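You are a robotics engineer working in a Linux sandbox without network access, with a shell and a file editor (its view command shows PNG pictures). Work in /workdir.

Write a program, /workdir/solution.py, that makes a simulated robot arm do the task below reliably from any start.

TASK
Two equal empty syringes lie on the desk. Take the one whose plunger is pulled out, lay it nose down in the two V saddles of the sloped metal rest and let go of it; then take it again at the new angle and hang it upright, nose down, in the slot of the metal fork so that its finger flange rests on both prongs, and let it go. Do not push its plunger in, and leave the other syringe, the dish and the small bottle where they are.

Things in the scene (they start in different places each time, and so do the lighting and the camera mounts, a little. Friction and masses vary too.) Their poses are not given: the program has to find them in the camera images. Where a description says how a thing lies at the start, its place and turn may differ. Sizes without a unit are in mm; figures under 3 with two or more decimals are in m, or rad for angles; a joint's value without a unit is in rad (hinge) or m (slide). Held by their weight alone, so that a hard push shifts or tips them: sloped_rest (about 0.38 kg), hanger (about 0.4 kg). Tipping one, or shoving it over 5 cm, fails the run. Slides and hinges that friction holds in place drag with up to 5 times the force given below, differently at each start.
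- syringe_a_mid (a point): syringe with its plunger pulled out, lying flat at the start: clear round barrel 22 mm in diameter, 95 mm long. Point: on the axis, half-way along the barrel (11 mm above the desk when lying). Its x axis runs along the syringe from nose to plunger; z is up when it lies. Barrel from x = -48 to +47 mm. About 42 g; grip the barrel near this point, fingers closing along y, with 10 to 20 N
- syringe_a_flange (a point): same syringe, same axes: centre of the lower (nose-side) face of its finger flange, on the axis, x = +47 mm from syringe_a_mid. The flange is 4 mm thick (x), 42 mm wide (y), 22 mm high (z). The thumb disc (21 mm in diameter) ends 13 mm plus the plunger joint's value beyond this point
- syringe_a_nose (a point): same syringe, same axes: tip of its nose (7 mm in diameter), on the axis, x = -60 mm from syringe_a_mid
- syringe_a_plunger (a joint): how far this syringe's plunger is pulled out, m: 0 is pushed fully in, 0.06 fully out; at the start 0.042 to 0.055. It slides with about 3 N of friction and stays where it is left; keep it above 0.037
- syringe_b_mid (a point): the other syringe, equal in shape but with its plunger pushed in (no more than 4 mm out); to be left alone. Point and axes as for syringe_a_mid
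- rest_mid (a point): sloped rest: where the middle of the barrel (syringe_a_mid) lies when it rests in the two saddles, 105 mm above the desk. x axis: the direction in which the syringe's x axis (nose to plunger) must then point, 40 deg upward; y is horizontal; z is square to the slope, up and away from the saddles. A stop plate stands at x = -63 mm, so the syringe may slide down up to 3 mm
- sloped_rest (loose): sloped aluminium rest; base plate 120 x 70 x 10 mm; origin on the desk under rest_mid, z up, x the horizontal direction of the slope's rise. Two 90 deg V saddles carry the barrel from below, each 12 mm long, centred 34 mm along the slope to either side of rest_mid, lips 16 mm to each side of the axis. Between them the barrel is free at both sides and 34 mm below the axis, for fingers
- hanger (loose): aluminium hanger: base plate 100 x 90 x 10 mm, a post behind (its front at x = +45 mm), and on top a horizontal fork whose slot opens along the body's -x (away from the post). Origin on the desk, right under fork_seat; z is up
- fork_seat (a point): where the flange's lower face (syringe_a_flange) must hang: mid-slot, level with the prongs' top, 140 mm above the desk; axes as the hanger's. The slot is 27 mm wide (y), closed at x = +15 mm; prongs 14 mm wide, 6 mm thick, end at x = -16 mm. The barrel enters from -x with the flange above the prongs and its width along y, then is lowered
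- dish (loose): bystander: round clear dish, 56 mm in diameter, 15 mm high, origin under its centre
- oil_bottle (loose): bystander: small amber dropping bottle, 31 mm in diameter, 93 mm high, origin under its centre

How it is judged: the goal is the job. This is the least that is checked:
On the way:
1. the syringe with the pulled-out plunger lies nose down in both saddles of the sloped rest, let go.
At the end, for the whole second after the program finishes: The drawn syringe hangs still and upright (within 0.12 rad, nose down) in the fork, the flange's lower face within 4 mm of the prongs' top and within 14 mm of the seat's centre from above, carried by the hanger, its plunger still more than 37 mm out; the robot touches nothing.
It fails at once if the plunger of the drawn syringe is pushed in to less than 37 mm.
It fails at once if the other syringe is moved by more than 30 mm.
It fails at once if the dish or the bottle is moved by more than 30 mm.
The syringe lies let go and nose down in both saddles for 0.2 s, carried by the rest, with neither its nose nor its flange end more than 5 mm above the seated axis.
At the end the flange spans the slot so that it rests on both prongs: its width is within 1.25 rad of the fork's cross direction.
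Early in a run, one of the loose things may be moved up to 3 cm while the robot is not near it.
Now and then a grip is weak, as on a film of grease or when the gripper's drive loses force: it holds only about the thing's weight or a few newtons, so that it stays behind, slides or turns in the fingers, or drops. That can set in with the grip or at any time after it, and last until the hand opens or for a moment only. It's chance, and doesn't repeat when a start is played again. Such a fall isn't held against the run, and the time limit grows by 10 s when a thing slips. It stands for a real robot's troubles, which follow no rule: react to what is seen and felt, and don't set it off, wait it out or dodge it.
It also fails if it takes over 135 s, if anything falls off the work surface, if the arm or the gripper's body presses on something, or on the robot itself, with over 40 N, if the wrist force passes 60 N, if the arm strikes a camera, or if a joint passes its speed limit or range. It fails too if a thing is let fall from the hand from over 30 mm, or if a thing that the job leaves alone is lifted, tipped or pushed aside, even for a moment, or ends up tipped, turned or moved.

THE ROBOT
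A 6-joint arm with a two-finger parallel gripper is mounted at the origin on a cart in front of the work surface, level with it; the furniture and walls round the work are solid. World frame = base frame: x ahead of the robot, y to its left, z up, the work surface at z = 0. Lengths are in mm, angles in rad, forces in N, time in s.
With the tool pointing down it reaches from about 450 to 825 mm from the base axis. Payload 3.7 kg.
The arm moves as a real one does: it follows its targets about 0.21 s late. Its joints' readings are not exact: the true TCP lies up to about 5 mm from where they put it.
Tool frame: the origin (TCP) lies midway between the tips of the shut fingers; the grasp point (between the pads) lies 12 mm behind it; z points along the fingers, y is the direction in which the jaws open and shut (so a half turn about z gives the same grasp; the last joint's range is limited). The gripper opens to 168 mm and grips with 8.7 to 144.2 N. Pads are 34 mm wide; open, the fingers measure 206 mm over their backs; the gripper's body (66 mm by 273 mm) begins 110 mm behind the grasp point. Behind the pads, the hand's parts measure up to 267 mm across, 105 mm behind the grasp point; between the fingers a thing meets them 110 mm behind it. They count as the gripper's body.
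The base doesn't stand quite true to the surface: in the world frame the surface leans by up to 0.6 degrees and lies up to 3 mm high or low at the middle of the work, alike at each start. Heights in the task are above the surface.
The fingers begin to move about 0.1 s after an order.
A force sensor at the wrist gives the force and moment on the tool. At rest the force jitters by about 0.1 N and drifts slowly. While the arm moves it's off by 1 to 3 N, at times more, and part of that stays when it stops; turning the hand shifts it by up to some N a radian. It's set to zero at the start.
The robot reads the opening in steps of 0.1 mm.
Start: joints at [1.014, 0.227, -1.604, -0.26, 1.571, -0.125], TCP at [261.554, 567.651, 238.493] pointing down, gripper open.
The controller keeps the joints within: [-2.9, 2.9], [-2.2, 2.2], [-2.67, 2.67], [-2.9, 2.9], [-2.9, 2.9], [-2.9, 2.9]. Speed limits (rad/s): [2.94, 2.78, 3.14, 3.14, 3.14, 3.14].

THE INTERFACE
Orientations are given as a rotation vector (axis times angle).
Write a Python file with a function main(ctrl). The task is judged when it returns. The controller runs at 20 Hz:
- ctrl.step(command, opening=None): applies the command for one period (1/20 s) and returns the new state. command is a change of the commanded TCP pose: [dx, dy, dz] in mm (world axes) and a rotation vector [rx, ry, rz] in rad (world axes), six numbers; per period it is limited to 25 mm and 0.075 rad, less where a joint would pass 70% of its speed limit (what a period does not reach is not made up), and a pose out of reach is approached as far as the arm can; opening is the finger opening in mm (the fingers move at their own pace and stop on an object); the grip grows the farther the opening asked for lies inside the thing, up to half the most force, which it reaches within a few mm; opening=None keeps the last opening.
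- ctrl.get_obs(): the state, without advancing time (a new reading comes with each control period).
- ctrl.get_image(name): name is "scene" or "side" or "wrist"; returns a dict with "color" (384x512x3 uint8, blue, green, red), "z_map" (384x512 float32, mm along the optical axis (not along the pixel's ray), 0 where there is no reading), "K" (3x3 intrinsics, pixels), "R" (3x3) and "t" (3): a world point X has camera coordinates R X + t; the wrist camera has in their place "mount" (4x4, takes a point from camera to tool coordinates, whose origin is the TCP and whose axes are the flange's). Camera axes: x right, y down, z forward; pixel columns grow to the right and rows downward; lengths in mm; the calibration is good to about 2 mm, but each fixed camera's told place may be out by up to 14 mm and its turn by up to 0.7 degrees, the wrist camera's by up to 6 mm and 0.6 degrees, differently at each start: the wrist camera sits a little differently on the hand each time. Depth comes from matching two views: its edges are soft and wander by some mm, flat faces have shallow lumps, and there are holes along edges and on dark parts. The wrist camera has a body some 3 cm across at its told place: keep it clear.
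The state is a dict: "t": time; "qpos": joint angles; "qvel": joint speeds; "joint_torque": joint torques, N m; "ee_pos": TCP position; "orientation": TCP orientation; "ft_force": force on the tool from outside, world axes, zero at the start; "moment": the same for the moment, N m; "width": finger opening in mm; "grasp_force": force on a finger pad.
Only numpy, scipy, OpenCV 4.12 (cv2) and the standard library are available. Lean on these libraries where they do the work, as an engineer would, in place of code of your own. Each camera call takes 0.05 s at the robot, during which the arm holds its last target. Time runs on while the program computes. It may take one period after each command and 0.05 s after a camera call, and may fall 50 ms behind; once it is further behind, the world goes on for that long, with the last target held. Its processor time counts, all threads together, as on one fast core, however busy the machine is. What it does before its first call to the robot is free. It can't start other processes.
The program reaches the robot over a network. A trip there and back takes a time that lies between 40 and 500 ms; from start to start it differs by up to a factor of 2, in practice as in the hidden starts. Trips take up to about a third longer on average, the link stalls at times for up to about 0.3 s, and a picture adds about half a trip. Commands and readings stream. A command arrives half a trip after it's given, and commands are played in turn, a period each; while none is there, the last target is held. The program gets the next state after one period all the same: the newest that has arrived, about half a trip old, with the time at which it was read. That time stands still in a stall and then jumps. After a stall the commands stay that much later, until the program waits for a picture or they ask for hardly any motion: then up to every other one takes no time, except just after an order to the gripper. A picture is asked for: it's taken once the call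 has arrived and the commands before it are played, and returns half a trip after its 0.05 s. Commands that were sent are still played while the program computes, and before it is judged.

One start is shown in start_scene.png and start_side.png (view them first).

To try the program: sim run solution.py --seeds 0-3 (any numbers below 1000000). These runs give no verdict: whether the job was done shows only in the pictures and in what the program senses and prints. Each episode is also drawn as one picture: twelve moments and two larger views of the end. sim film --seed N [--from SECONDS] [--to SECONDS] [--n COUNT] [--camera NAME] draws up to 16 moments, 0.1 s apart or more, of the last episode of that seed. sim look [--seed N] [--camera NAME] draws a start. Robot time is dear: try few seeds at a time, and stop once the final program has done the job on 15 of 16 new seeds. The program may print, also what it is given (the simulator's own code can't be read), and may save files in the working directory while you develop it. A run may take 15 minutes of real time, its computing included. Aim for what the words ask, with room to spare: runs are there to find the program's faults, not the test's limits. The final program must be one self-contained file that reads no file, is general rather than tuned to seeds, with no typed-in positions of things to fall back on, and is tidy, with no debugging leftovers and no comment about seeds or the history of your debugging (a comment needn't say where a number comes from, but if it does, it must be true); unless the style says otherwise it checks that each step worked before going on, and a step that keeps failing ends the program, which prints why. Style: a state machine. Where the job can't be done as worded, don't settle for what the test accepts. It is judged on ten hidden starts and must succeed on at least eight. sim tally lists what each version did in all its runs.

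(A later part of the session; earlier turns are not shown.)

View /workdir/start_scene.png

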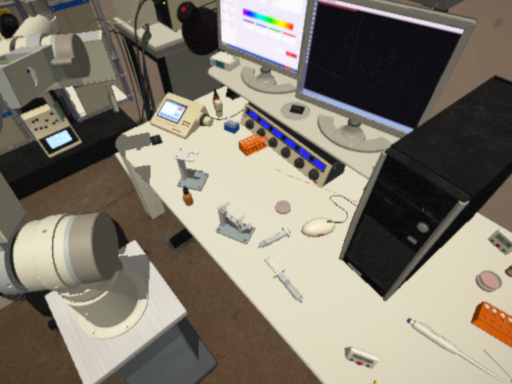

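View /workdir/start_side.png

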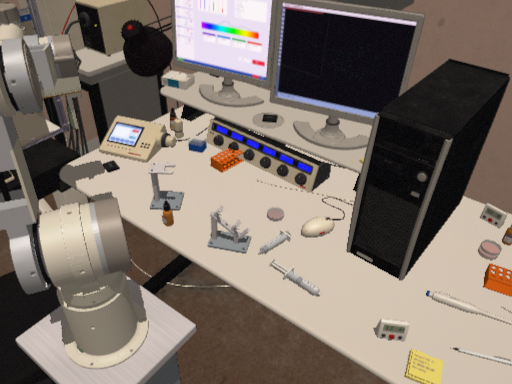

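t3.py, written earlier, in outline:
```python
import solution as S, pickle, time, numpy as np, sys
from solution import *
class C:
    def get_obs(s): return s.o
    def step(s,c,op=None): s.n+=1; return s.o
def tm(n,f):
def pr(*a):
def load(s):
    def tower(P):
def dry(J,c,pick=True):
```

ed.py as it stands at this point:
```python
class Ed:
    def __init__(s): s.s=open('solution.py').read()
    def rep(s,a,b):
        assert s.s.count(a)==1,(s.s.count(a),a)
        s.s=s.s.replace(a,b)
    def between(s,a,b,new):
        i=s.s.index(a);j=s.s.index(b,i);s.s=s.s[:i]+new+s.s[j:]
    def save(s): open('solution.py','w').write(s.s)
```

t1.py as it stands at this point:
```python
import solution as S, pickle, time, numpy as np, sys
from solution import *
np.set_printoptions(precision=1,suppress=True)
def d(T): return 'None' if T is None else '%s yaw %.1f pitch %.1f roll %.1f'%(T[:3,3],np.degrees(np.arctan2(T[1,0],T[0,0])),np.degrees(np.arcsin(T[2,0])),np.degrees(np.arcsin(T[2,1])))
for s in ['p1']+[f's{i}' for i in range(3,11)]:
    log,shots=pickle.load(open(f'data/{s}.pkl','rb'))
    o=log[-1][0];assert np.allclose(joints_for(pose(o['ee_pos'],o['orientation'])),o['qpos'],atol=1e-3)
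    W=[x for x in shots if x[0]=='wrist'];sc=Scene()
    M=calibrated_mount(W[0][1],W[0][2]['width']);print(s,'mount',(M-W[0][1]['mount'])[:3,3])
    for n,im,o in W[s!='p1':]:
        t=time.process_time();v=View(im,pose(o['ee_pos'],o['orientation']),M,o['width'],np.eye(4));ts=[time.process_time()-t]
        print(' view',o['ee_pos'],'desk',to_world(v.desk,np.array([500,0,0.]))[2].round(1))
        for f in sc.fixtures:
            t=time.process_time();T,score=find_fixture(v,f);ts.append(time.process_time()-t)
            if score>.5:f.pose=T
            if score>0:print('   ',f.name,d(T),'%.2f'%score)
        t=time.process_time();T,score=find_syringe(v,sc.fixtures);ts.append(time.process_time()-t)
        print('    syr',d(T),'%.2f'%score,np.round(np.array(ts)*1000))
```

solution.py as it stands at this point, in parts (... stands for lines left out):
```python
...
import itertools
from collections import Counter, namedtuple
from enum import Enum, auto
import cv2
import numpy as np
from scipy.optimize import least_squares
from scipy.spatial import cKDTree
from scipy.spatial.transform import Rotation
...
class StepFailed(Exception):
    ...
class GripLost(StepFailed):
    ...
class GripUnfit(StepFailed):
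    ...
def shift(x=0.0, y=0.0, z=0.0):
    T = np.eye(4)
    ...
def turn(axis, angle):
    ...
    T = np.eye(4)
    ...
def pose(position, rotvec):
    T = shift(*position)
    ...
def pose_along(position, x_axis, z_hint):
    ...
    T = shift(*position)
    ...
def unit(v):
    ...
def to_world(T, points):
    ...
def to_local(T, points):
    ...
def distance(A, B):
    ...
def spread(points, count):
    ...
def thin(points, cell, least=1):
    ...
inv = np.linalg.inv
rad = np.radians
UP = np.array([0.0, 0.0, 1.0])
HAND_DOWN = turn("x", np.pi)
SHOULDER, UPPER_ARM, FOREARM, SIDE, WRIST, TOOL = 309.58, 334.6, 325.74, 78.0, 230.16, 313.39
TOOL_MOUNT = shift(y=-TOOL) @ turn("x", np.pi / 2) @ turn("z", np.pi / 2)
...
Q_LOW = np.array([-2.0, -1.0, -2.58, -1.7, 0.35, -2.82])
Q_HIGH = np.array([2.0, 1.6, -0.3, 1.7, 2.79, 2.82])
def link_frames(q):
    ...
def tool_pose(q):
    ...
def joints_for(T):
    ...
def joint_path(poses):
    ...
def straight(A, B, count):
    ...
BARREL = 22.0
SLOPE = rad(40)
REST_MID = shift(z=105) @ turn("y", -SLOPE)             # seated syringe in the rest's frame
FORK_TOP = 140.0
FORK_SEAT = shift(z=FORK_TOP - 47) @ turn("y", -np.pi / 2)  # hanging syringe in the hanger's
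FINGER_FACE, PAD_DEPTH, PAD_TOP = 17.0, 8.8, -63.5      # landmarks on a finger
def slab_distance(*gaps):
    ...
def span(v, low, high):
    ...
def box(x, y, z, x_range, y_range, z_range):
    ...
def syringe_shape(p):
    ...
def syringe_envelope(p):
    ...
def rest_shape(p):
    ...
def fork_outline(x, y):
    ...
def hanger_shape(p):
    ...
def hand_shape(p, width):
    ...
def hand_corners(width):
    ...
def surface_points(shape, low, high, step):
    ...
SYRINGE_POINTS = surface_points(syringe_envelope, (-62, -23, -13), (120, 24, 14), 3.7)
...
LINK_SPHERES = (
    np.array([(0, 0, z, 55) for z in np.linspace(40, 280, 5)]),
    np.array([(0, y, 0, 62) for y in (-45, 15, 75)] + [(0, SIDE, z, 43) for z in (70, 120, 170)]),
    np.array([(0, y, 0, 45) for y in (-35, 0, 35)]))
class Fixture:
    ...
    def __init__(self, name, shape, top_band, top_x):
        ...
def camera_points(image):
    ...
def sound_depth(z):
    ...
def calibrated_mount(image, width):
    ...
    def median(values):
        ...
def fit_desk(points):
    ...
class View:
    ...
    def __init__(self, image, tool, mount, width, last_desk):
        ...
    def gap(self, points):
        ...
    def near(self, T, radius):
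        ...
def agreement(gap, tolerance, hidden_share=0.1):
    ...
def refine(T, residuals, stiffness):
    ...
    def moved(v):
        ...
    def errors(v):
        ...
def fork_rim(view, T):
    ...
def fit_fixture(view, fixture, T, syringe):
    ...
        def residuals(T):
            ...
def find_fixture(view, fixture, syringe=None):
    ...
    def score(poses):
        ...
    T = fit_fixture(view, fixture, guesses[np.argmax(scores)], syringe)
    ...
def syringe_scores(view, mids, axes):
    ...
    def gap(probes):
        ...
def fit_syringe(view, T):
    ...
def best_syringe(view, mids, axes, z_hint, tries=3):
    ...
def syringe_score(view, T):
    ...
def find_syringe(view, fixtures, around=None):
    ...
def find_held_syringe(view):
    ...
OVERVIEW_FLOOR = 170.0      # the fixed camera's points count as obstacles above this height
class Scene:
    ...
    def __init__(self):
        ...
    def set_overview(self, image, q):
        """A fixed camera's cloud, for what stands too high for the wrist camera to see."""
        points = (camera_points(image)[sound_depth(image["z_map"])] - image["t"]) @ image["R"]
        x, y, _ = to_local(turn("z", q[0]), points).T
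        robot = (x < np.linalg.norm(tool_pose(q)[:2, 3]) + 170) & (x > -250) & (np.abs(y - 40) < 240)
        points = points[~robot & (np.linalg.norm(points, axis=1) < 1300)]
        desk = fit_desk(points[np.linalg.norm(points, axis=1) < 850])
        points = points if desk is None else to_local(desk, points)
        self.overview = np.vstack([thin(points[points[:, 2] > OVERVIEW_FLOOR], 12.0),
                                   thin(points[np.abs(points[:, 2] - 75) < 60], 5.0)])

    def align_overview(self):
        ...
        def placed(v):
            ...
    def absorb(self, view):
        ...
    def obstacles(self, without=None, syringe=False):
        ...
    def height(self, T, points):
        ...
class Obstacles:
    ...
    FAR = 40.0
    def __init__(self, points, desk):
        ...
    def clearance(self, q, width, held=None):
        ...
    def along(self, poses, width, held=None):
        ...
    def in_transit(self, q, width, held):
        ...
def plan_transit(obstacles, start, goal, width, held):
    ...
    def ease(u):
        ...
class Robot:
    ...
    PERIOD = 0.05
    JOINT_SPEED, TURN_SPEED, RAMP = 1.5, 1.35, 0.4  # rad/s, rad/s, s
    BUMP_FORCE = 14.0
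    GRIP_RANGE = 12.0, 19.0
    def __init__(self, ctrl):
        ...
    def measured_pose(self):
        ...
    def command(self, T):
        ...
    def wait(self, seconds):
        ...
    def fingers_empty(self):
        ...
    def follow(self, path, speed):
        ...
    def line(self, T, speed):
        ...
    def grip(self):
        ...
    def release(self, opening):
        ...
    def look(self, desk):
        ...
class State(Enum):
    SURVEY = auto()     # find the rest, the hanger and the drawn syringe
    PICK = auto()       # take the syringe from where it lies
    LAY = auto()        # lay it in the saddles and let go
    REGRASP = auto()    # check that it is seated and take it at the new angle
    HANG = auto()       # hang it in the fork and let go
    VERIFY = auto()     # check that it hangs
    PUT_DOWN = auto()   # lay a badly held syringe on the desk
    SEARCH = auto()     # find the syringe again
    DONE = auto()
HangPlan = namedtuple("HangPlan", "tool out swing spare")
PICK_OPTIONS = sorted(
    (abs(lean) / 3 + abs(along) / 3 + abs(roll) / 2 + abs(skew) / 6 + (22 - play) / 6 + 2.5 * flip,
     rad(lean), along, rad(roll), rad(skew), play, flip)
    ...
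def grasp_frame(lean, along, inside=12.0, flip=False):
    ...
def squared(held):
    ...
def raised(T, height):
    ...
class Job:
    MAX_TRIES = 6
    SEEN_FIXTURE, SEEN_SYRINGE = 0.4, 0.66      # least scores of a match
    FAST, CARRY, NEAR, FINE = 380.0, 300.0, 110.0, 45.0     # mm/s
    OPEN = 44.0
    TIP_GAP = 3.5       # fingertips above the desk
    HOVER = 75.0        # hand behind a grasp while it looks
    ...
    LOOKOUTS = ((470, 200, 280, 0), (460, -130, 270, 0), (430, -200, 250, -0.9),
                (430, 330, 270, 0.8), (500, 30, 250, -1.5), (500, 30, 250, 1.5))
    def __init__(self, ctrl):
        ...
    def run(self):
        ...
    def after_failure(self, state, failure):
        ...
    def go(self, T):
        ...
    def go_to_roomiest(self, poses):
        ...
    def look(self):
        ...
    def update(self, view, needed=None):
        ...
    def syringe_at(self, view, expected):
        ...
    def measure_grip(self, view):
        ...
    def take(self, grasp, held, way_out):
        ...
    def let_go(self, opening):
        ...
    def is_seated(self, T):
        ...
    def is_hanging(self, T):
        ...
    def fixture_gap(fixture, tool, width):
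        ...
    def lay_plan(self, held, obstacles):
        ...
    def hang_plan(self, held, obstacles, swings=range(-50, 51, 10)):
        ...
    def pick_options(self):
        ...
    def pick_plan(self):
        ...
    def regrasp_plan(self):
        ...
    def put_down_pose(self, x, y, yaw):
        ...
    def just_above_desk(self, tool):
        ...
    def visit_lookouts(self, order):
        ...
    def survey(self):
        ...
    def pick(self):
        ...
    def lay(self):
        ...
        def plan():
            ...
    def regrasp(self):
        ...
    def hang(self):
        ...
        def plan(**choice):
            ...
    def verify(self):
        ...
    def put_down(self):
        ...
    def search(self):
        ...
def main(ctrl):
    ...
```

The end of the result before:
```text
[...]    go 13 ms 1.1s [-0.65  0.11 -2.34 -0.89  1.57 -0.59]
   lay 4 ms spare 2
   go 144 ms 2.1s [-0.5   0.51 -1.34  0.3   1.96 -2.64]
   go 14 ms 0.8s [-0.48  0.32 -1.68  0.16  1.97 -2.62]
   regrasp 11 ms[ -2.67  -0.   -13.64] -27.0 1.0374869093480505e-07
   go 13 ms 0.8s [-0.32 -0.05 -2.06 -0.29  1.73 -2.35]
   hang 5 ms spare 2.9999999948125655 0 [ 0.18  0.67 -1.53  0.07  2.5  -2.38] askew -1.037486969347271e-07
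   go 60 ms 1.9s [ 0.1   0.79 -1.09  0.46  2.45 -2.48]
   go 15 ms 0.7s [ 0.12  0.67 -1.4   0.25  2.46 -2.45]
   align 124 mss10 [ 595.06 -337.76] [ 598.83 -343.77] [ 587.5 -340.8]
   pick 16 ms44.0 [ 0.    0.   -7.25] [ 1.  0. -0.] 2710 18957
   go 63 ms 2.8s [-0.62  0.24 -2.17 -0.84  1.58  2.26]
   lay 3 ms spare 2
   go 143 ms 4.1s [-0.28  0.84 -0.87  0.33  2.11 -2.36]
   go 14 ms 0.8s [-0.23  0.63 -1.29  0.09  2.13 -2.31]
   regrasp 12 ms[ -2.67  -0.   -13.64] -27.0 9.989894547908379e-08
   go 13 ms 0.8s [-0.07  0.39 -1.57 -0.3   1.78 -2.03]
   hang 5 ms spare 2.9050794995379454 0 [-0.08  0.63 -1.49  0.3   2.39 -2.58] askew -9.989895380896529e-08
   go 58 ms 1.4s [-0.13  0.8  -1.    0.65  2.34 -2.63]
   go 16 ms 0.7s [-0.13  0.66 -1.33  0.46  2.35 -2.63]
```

```bash
cd /workdir; cat > t4.py <<'E'
from t3 import *
import t3,g
t3.V=False
out=[]
for s in (3,4,5,7,8,10):
    J,c=load(f's{s}');sc=J.scene
    log,shots=pickle.load(open(f'data/s{s}.pkl','rb'));im=shots[0][1]
    A=sc.overview;B=np.vstack([sc.clutter]+[to_world(f.pose,f.points) for f in sc.fixtures]);A=A[A[:,2]<330]
    P=np.vstack([B,A]);C=np.vstack([np.tile([255,150,0],(len(B),1)),np.tile([0,0,255],(len(A),1))])
    out.append(g.plot(P,C,0,1,(380,720),(-480,460),1,50))
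cv2.imwrite('m.png',g.pad(out))
E
OPENBLAS_NUM_THREADS=1 python3 t4.py
```

View /workdir/m.png

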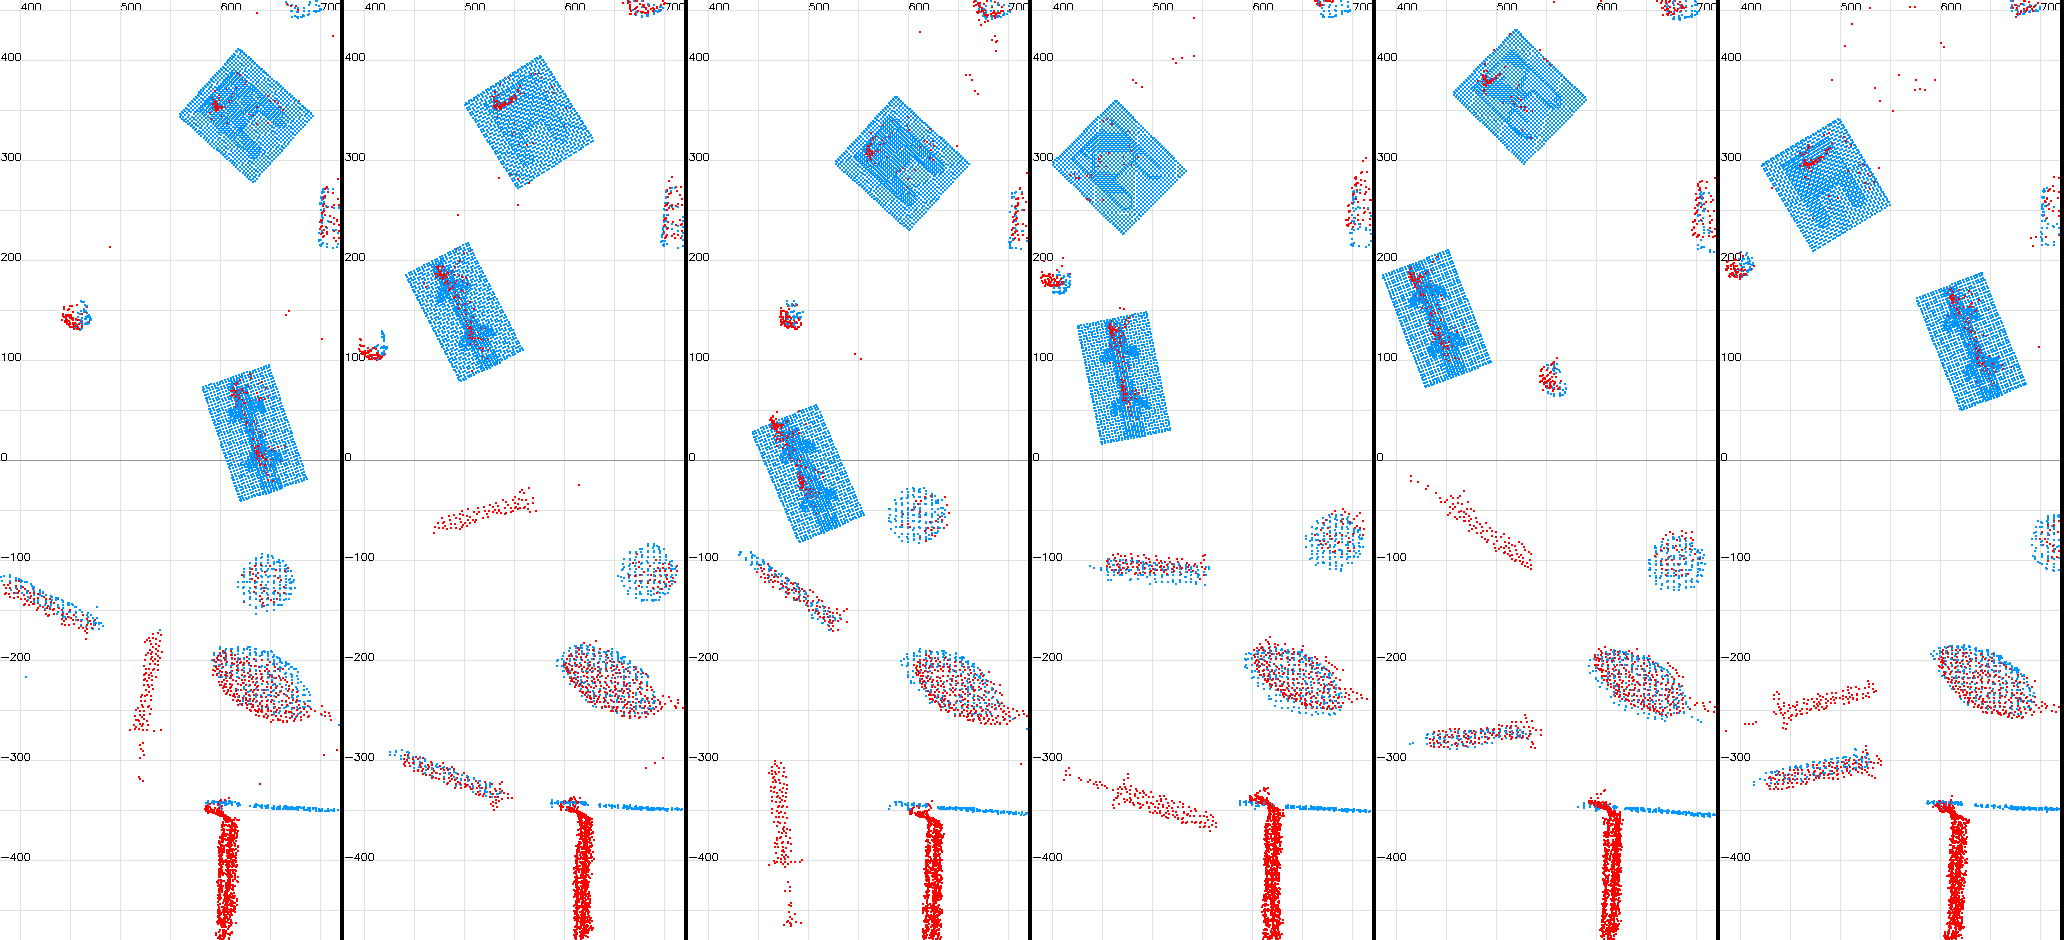

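```bash
cd /workdir; python3 - <<'E'
from ed import *
e=Ed()
e.rep('''        self.overview = np.vstack([thin(points[points[:, 2] > OVERVIEW_FLOOR], 12.0),
                                   thin(points[np.abs(points[:, 2] - 75) < 60], 5.0)])
''','''        tall = thin(points[points[:, 2] > OVERVIEW_FLOOR], 12.0)
        tall = tall[cKDTree(tall).query(tall, k=[7])[0][:, 0] < 22]     # no stray points
        self.overview = np.vstack([tall, thin(points[np.abs(points[:, 2] - 75) < 60], 5.0)])
''')
e.save()
E
cat > hooks.py <<'E'

# ---- development hooks
import pickle, os, time
FAULT=None
np.set_printoptions(precision=1,suppress=True,linewidth=150)
LOG={'obs':[],'img':[],'marks':[]}
def _d(T): return '%s yaw %.1f pitch %.1f roll %.1f'%(T[:3,3],np.degrees(np.arctan2(T[1,0],T[0,0])),np.degrees(np.arcsin(T[2,0])),np.degrees(np.arcsin(T[2,1])))
class Spy:
    def __init__(s,c): s.c=c;s.job=None;s.n=0;s.loose=0;s.fired=False
    def get_obs(s): return s.c.get_obs()
    def get_image(s,n):
        im=s.c.get_image(n);j=s.job
        LOG['img'].append((n,im,s.c.get_obs(),dict(held=j.held,syr=j.scene.syringe,rest=j.scene.rest.pose,hanger=j.scene.hanger.pose,state=j._st)));return im
    def step(s,c,op=None):
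        j=s.job
        if FAULT and not s.fired and FAULT[0](j): s.fired=True;s.loose=FAULT[1];print('   FAULT injected')
        if s.loose>0: s.loose-=1;op=FAULT[2]
        o=s.c.step(c,op);LOG['obs'].append((o,op,j._st));return o
_mg=Job.measure_grip
def mg(s,v):
    _mg(s,v);print('        held',_d(s.held),'score %.2f'%syringe_score(v,s.scene.syringe),'F %.1f w %.2f op %.2f'%(s.robot.obs['grasp_force'],s.robot.obs['width'],s.robot.opening))
Job.measure_grip=mg
_up=Job.update
def up(s,v,needed=None):
    _up(s,v,needed)
    for f in s.scene.fixtures:
        if f.pose is not None and (f.name=='rest' and s._st in('lay','regrasp') or f.name=='hanger' and s._st=='hang'): print('        ',f.name,_d(f.pose),'%.2f'%agreement(v.gap(to_world(f.pose,f.probes)),4.))
Job.update=up
_is=Job.is_seated
def iss(s,T): print('        in rest',_d(inv(s.scene.rest.pose@REST_MID)@T));return _is(s,T)
Job.is_seated=iss
_ih=Job.is_hanging
def ih(s,T): print('        in fork',_d(inv(s.scene.hanger.pose@FORK_SEAT)@T@shift(47)));return _ih(s,T)
Job.is_hanging=ih
for _n in ('survey','pick','lay','regrasp','hang','verify','put_down','search'):
    def mk(n,f):
        def w(s): s._st=n;return f(s)
        return w
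    setattr(Job,_n,mk(_n,getattr(Job,_n)))
def main(ctrl):
    spy=Spy(ctrl);j=Job(spy);spy.job=j;j._st=''
    try: j.run()
    finally:
        n='data/r_%04x.pkl'%int.from_bytes(os.urandom(2),'big');pickle.dump(LOG,open(n,'wb'));print(n)
        F={}
        for o,op,st in LOG['obs']:F[st]=max(F.get(st,0),round(float(np.linalg.norm(o['ft_force'])),1))
        print('max force',F,'max grip %.1f'%max(o['grasp_force'] for o,_,_ in LOG['obs']))
E
cat solution.py hooks.py > dev.py; sim run dev.py --seeds 0
```

```text
seed 0: ran (42.35 s, 1.32 s of it while the program computed)
  peaks (forces smoothed over 0.04 s; joint_speed as a share of its limit): {'wrist_N': 27.41, 'joint_speed': 0.47}
  printed:
       0.0 s  SURVEY
       6.7 s  PICK
            held [ 0.7 -0.8 -7.5] yaw 0.4 pitch -0.2 roll 0.9 score 0.85 F 17.6 w 21.75 op 21.30
      14.5 s  LAY
            held [ 0.7 -0.8 -7.5] yaw 0.4 pitch -0.2 roll -1.3 score 0.84 F 17.6 w 21.75 op 21.30
             rest [535.4  16.5   3.5] yaw 108.9 pitch -0.3 roll 0.4 0.78
            held [ 0.6 -0.7 -7.5] yaw 0.3 pitch -0.2 roll -0.7 score 0.83 F 17.6 w 21.75 op 21.30
      23.0 s  REGRASP
             rest [536.   16.9   3.3] yaw 108.0 pitch -0.4 roll 0.2 0.53
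            in rest [1.  0.3 0.1] yaw 0.4 pitch 0.3 roll -0.4
            held [  0.2  -0.5 -15. ] yaw -0.1 pitch -27.1 roll -1.1 score 0.89 F 16.0 w 21.61 op 21.30
      30.1 s  HANG
            held [  0.   -0.4 -14.9] yaw -0.2 pitch -27.2 roll -2.8 score 0.89 F 16.0 w 21.61 op 21.30
             hanger [535.7 279.2   3.4] yaw 126.8 pitch -0.0 roll 0.2 0.91
            held [  0.   -0.7 -14.9] yaw 0.1 pitch -27.1 roll -1.0 score 0.88 F 16.0 w 21.61 op 21.30
             hanger [536.1 279.1   3.8] yaw 127.3 pitch -0.2 roll 0.3 0.72
      39.8 s  VERIFY
            in fork [46.7 -0.8  0.5] yaw -0.1 pitch 0.3 roll 0.7
      40.9 s  done: the syringe hangs in the fork
    data/r_34b4.pkl
    max force {'survey': 5.6, 'pick': 4.1, 'lay': 3.0, 'regrasp': 4.9, 'hang': 29.0, 'verify': 2.4} max grip 17.7
seed 0 drawn, picture: /workdir/pics/film_13_0.png
1 run
```

View /workdir/pics/film_13_0.png

```bash
cd /workdir; cat > show.py <<'E'
import pickle,sys,numpy as np,cv2,g
np.set_printoptions(precision=1,suppress=True,linewidth=150)
L=pickle.load(open(f'data/r_{sys.argv[1]}.pkl','rb'))
ims=[]
for n,im,o,i in L['img'][2:]:
    I=im['color'].copy();cv2.putText(I,'%s %.1f'%(i['state'],o['t']),(5,370),0,.7,(255,255,255));ims.append(I[:,:])
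cv2.imwrite('m.png',g.vpad([g.pad(ims[i:i+4]) for i in range(0,len(ims),4)]))
if len(sys.argv)>2:
  for o,op,st in L['obs']:
    if float(sys.argv[2])<o['t']<float(sys.argv[3]):print('%.2f'%o['t'],o['ee_pos'],o['ft_force'],o['moment']*100,'%.1f w %.2f op %.2f'%(o['grasp_force'],o['width'],op))
E
python3 show.py 34b4 35.5 39.5
```

View /workdir/m.png

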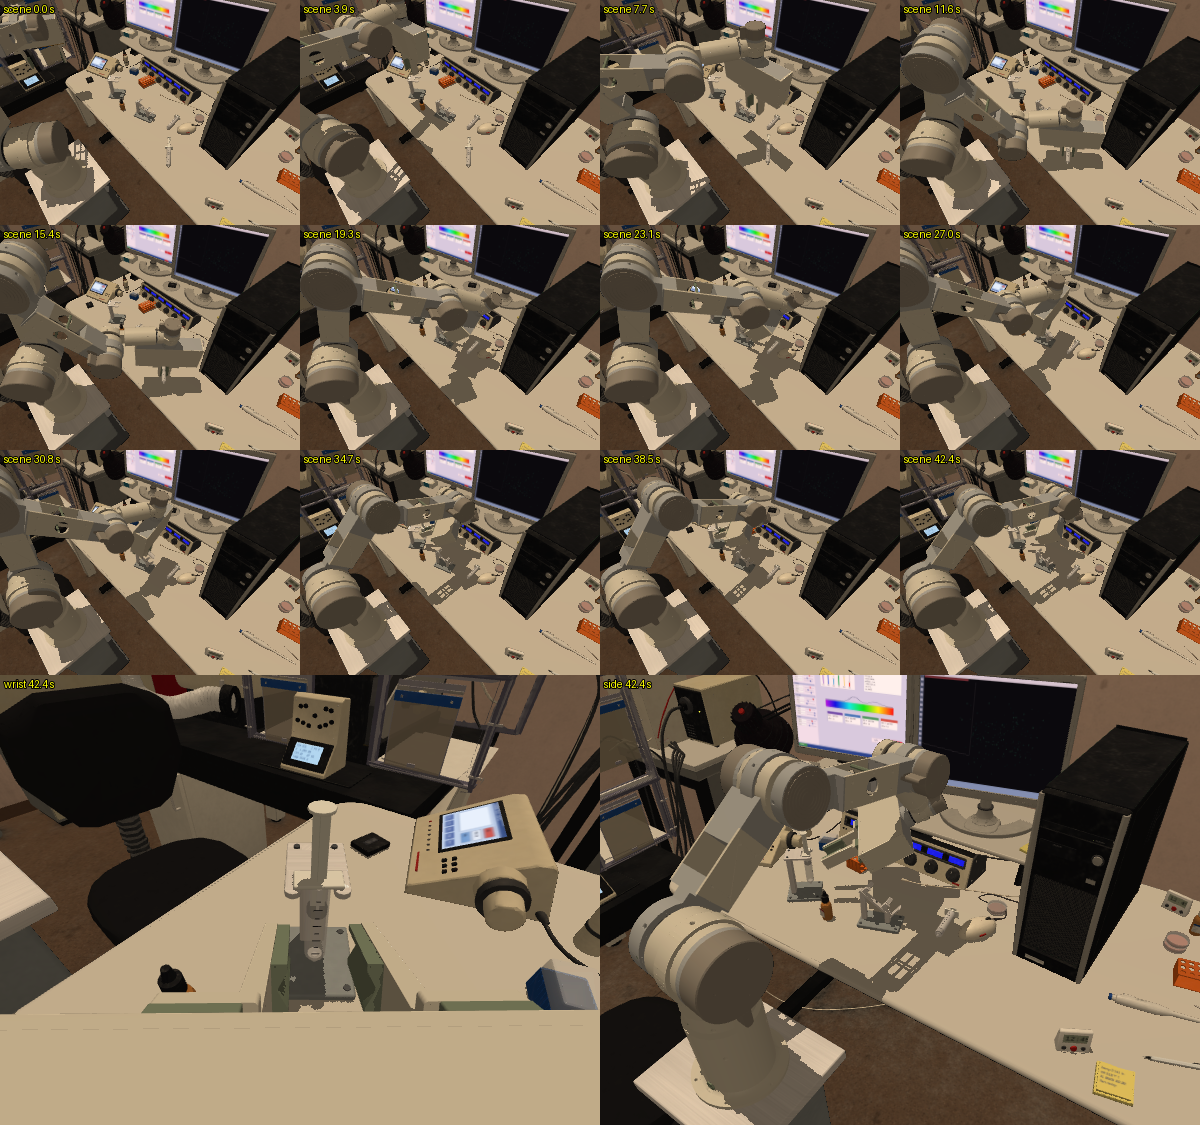

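```text
35.52 [553.4 256.9 114.8] [-0.7 -1.2  1. ] [-204.7 -150.6    5.3] 16.0 w 21.61 op 21.30
35.60 [553.1 257.6 114.5] [-0.8 -1.1  0.7] [-205.7 -152.4    4.8] 16.0 w 21.61 op 21.30
35.67 [552.6 258.6 114. ] [-0.7 -1.   0.8] [-205.2 -152.3    3.9] 16.0 w 21.61 op 21.30
35.72 [552.  259.6 113.6] [-1.  -0.5  0.5] [-203.8 -151.9    5.5] 16.0 w 21.61 op 21.30
35.76 [551.6 260.3 113.4] [-0.5 -0.4  0.4] [-203.1 -152.9    4. ] 16.0 w 21.61 op 21.30
35.83 [551.1 261.4 113. ] [-1.1 -0.2  0.5] [-202.1 -153.2    3.3] 16.0 w 21.61 op 21.30
35.88 [550.9 261.8 112.9] [-1.2 -0.7  0.6] [-203.  -151.2    3.5] 16.0 w 21.61 op 21.30
35.92 [550.8 262.  112.8] [-1.1 -0.7  0.8] [-202.4 -152.7    4.4] 16.0 w 21.61 op 21.30
35.95 [550.8 262.1 112.7] [-1.  -0.6  0.8] [-202.5 -151.8    3.6] 16.0 w 21.61 op 21.30
35.98 [550.8 262.1 112.7] [-0.9 -1.   0.8] [-202.6 -152.2    4.4] 16.0 w 21.61 op 21.30
36.02 [550.8 262.1 112.6] [-1. -1.  1.] [-202.4 -151.7    3.9] 16.0 w 21.61 op 21.30
36.12 [550.7 262.2 112.4] [-0.9 -1.1  1. ] [-203.  -152.3    3.9] 16.0 w 21.61 op 21.30
36.17 [550.5 262.3 112.1] [-0.7 -1.   0.9] [-202.9 -152.3    3.6] 16.0 w 21.61 op 21.30
36.23 [549.9 262.9 111.5] [-0.9 -1.2  0.4] [-203.7 -153.7    5. ] 16.0 w 21.61 op 21.30
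36.27 [549.5 263.5 111.1] [-0.8 -1.1  0.9] [-203.6 -153.2    2.8] 16.0 w 21.61 op 21.30
36.33 [548.7 264.6 110.5] [-0.5 -1.4  0.6] [-203.9 -153.6    4.3] 16.0 w 21.61 op 21.30
36.34 [548.4 265.  110.3] [-0.9 -1.4  0.8] [-203.7 -152.     4.4] 16.0 w 21.61 op 21.30
36.39 [547.5 266.3 109.6] [-1.1 -0.9  0.5] [-204.1 -152.     4.6] 16.0 w 21.61 op 21.30
36.48 [545.7 268.7 108.2] [-0.5 -0.8  0.7] [-202.5 -153.5    3.1] 16.0 w 21.61 op 21.30
36.53 [544.5 270.4 107.2] [ 0.  -1.2  0.6] [-201.8 -152.4    3.7] 16.0 w 21.61 op 21.30
36.58 [543.4 271.9 106.3] [-0.8 -0.6  0.8] [-201.9 -151.9    4.3] 16.0 w 21.61 op 21.30
36.63 [542.2 273.4 105.4] [-0.8 -0.9  0.6] [-203.1 -151.6    4.4] 16.0 w 21.61 op 21.30
36.67 [541.3 274.6 104.5] [-0.5 -1.   0.4] [-202.5 -153.     3.8] 16.0 w 21.61 op 21.30
36.72 [540.4 275.9 103.7] [-1.  -1.   0.5] [-202.6 -152.9    3.7] 16.0 w 21.61 op 21.30
36.77 [539.2 277.4 102.7] [-1.  -0.7  0.8] [-202.7 -152.9    4.2] 16.0 w 21.61 op 21.30
36.80 [538.5 278.3 102. ] [-0.8 -0.8  0.6] [-202.1 -153.     3.9] 16.0 w 21.61 op 21.30
36.85 [537.3 279.8 101. ] [-1.1 -1.   0.9] [-202.5 -153.5    3.7] 16.0 w 21.61 op 21.30
36.93 [535.4 282.3  99.4] [-0.7 -0.1  0.4] [-202.2 -153.8    3.2] 16.0 w 21.61 op 21.30
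36.98 [534.5 283.5  98.6] [-0.6 -0.6  0.8] [-202.4 -152.8    4.8] 16.0 w 21.61 op 21.30
37.02 [533.6 284.8  97.8] [-0.2 -0.8  0.6] [-203.5 -153.6    3.8] 16.0 w 21.61 op 21.30
37.04 [533.  285.5  97.3] [-0.6 -1.5  0.4] [-203.6 -153.5    3.9] 16.0 w 21.61 op 21.30
37.09 [531.9 286.8  96.4] [-0.7 -1.   0.7] [-203.3 -152.5    4.5] 16.0 w 21.61 op 21.30
37.17 [530.6 288.5  95.4] [-1.1 -0.7  0.5] [-203.3 -151.9    4.4] 16.0 w 21.61 op 21.30
37.22 [530.  289.3  94.9] [-0.9 -1.1  0.7] [-202.7 -151.9    4.6] 16.0 w 21.61 op 21.30
37.24 [529.7 289.6  94.7] [-1.3 -0.8  0.6] [-201.7 -152.7    5. ] 16.0 w 21.61 op 21.30
37.29 [529.4 290.1  94.4] [-0.9 -0.8  0.5] [-202.8 -152.8    5. ] 16.0 w 21.61 op 21.30
37.38 [529.2 290.4  94.1] [-0.7 -0.9  0.8] [-203.1 -152.1    4. ] 16.0 w 21.61 op 21.30
37.41 [529.2 290.5  94. ] [-0.7 -0.9  0.7] [-203.3 -151.8    4.4] 16.0 w 21.61 op 21.30
37.46 [529.1 290.5  93.8] [-0.8 -1.1  0.7] [-203.5 -152.1    4.9] 16.0 w 21.61 op 21.30
37.53 [529.2 290.7  93.8] [-1.7 -1.9  5.1] [-129.1  -71.8   32.2] 16.0 w 21.61 op 21.30
37.57 [529.3 290.7  93.8] [-2.3 -2.2  7.4] [-88.5 -29.9  49.8] 16.0 w 21.61 op 21.30
37.62 [529.5 290.9  93.7] [-3.1 -2.8 11.2] [-27.6  36.   74.6] 16.0 w 21.61 op 21.30
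37.68 [529.7 291.   93.7] [-4.3 -3.3 15.7] [ 44.9 112.6 103.4] 16.0 w 21.61 op 21.30
37.70 [529.8 291.1  93.7] [-4.5 -3.6 16.6] [ 61.  130.5 109.4] 16.0 w 21.61 op 21.30
37.75 [530.  291.2  93.7] [-5.2 -3.9 19.5] [108.4 178.5 126.5] 16.0 w 21.61 op 21.30
37.81 [530.2 291.3  93.6] [-5.9 -4.  21.9] [148.8 220.9 141.1] 16.0 w 21.61 op 21.30
37.88 [530.4 291.4  93.6] [-6.2 -4.1 23.6] [176.4 250.8 151.3] 16.0 w 21.61 op 21.30
37.92 [530.4 291.4  93.6] [-6.7 -4.6 24.6] [195.9 273.1 167.3] 15.9 w 21.61 op 21.30
37.98 [530.4 291.4  93.6] [-7.1 -4.7 25.9] [217.3 297.4 177. ] 15.9 w 21.61 op 21.30
38.01 [530.4 291.4  93.6] [-7.3 -4.8 26.1] [219.  302.3 183.6] 15.9 w 21.61 op 21.30
38.06 [530.4 291.4  93.6] [-7.6 -4.8 26.6] [228.3 312.6 188.6] 15.9 w 21.61 op 24.54
38.12 [530.5 291.4  93.6] [-7.8 -5.1 26.9] [233.1 318.7 191.6] 15.9 w 21.61 op 27.79
38.17 [530.5 291.4  93.6] [-7.7 -5.2 27.2] [235.5 321.6 194. ] 15.9 w 21.61 op 31.03
38.23 [530.5 291.4  93.6] [-7.9 -5.1 27.4] [237.4 324.2 195.5] 15.9 w 21.61 op 34.27
38.27 [530.5 291.4  93.6] [-7.8 -5.1 27.3] [238.1 325.1 196.1] 15.9 w 21.61 op 37.51
38.31 [530.5 291.4  93.6] [-7.8 -5.2 27.3] [238.4 325.1 195.7] 15.9 w 21.61 op 40.76
38.33 [530.5 291.4  93.6] [-7.8 -5.1 27.4] [238.8 326.  197. ] 15.9 w 21.61 op 44.00
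38.38 [530.5 291.4  93.6] [-7.8 -5.2 27.3] [238.9 326.6 195.9] 15.9 w 21.61 op 44.00
38.47 [530.5 291.4  93.4] [ 0.7 -0.6  2.5] [-182.8 -147.2  -12.9] 0.0 w 22.19 op 44.00
38.52 [530.3 291.1  92.7] [-0.6 -1.   1.3] [-194.1 -146.3    1.2] 0.0 w 24.38 op 44.00
38.55 [530.  291.   92.3] [-1.1 -0.8  1.7] [-191.7 -142.9    3.2] 0.0 w 26.13 op 44.00
38.60 [529.7 291.   91.8] [-1.1 -0.8  0.9] [-193.5 -144.2    4.3] 0.0 w 29.05 op 44.00
38.67 [529.4 290.9  91.3] [-0.9 -0.6  0.8] [-194.2 -144.4    4.8] 0.0 w 34.16 op 44.00
38.69 [529.3 290.9  91.3] [-0.8 -0.8  0.9] [-193.7 -145.9    3.9] 0.0 w 35.19 op 44.00
38.74 [529.2 290.9  91.1] [-1.  -0.6  1.1] [-193.9 -145.6    4.6] 0.0 w 38.40 op 44.00
38.83 [529.1 290.9  91. ] [-0.9 -0.7  1. ] [-192.8 -145.6    4.5] 0.0 w 42.78 op 44.00
38.87 [529.1 290.9  91. ] [-0.9 -0.7  1.2] [-194.  -145.2    4.3] 0.0 w 43.51 op 44.00
38.92 [529.1 290.8  90.9] [-0.8 -0.8  1.2] [-192.6 -144.8    3.7] 0.0 w 43.80 op 44.00
38.97 [529.1 290.8  90.9] [-0.7 -0.6  1.1] [-193.3 -144.5    3.6] 0.0 w 43.95 op 44.00
39.03 [529.  290.8  90.9] [-0.8 -0.8  1.1] [-194.1 -145.4    3.8] 0.0 w 43.95 op 44.00
39.08 [529.  290.8  90.8] [-0.8 -0.7  1.1] [-192.5 -144.9    3.1] 0.0 w 43.95 op 44.00
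39.12 [529.  290.8  90.8] [-0.9 -0.6  1.2] [-193.2 -145.9    3.3] 0.0 w 43.95 op 44.00
39.15 [529.  290.8  90.8] [-0.9 -0.5  1.1] [-192.8 -145.2    3.8] 0.0 w 43.95 op 44.00
39.20 [529.  290.8  90.8] [-1.  -0.6  1.1] [-192.3 -145.1    3.8] 0.0 w 43.95 op 44.00
39.24 [528.9 290.8  90.7] [-0.7 -0.6  1.3] [-191.8 -146.6    0. ] 0.0 w 43.95 op 44.00
39.29 [528.6 290.7  90.7] [-1.2 -0.7  0.7] [-195.5 -145.9    5.8] 0.0 w 43.95 op 44.00
39.36 [528.8 290.1  91.3] [-1.7  0.2  0.7] [-193.4 -145.1    5.4] 0.0 w 43.95 op 44.00
39.41 [529.8 289.   92.3] [-1.5 -0.2  0.9] [-192.5 -145.2    4.1] 0.0 w 43.95 op 44.00
39.48 [532.2 286.3  94.3] [-2.4  0.4  1.3] [-191.1 -145.2    4.1] 0.0 w 43.95 op 44.00
```

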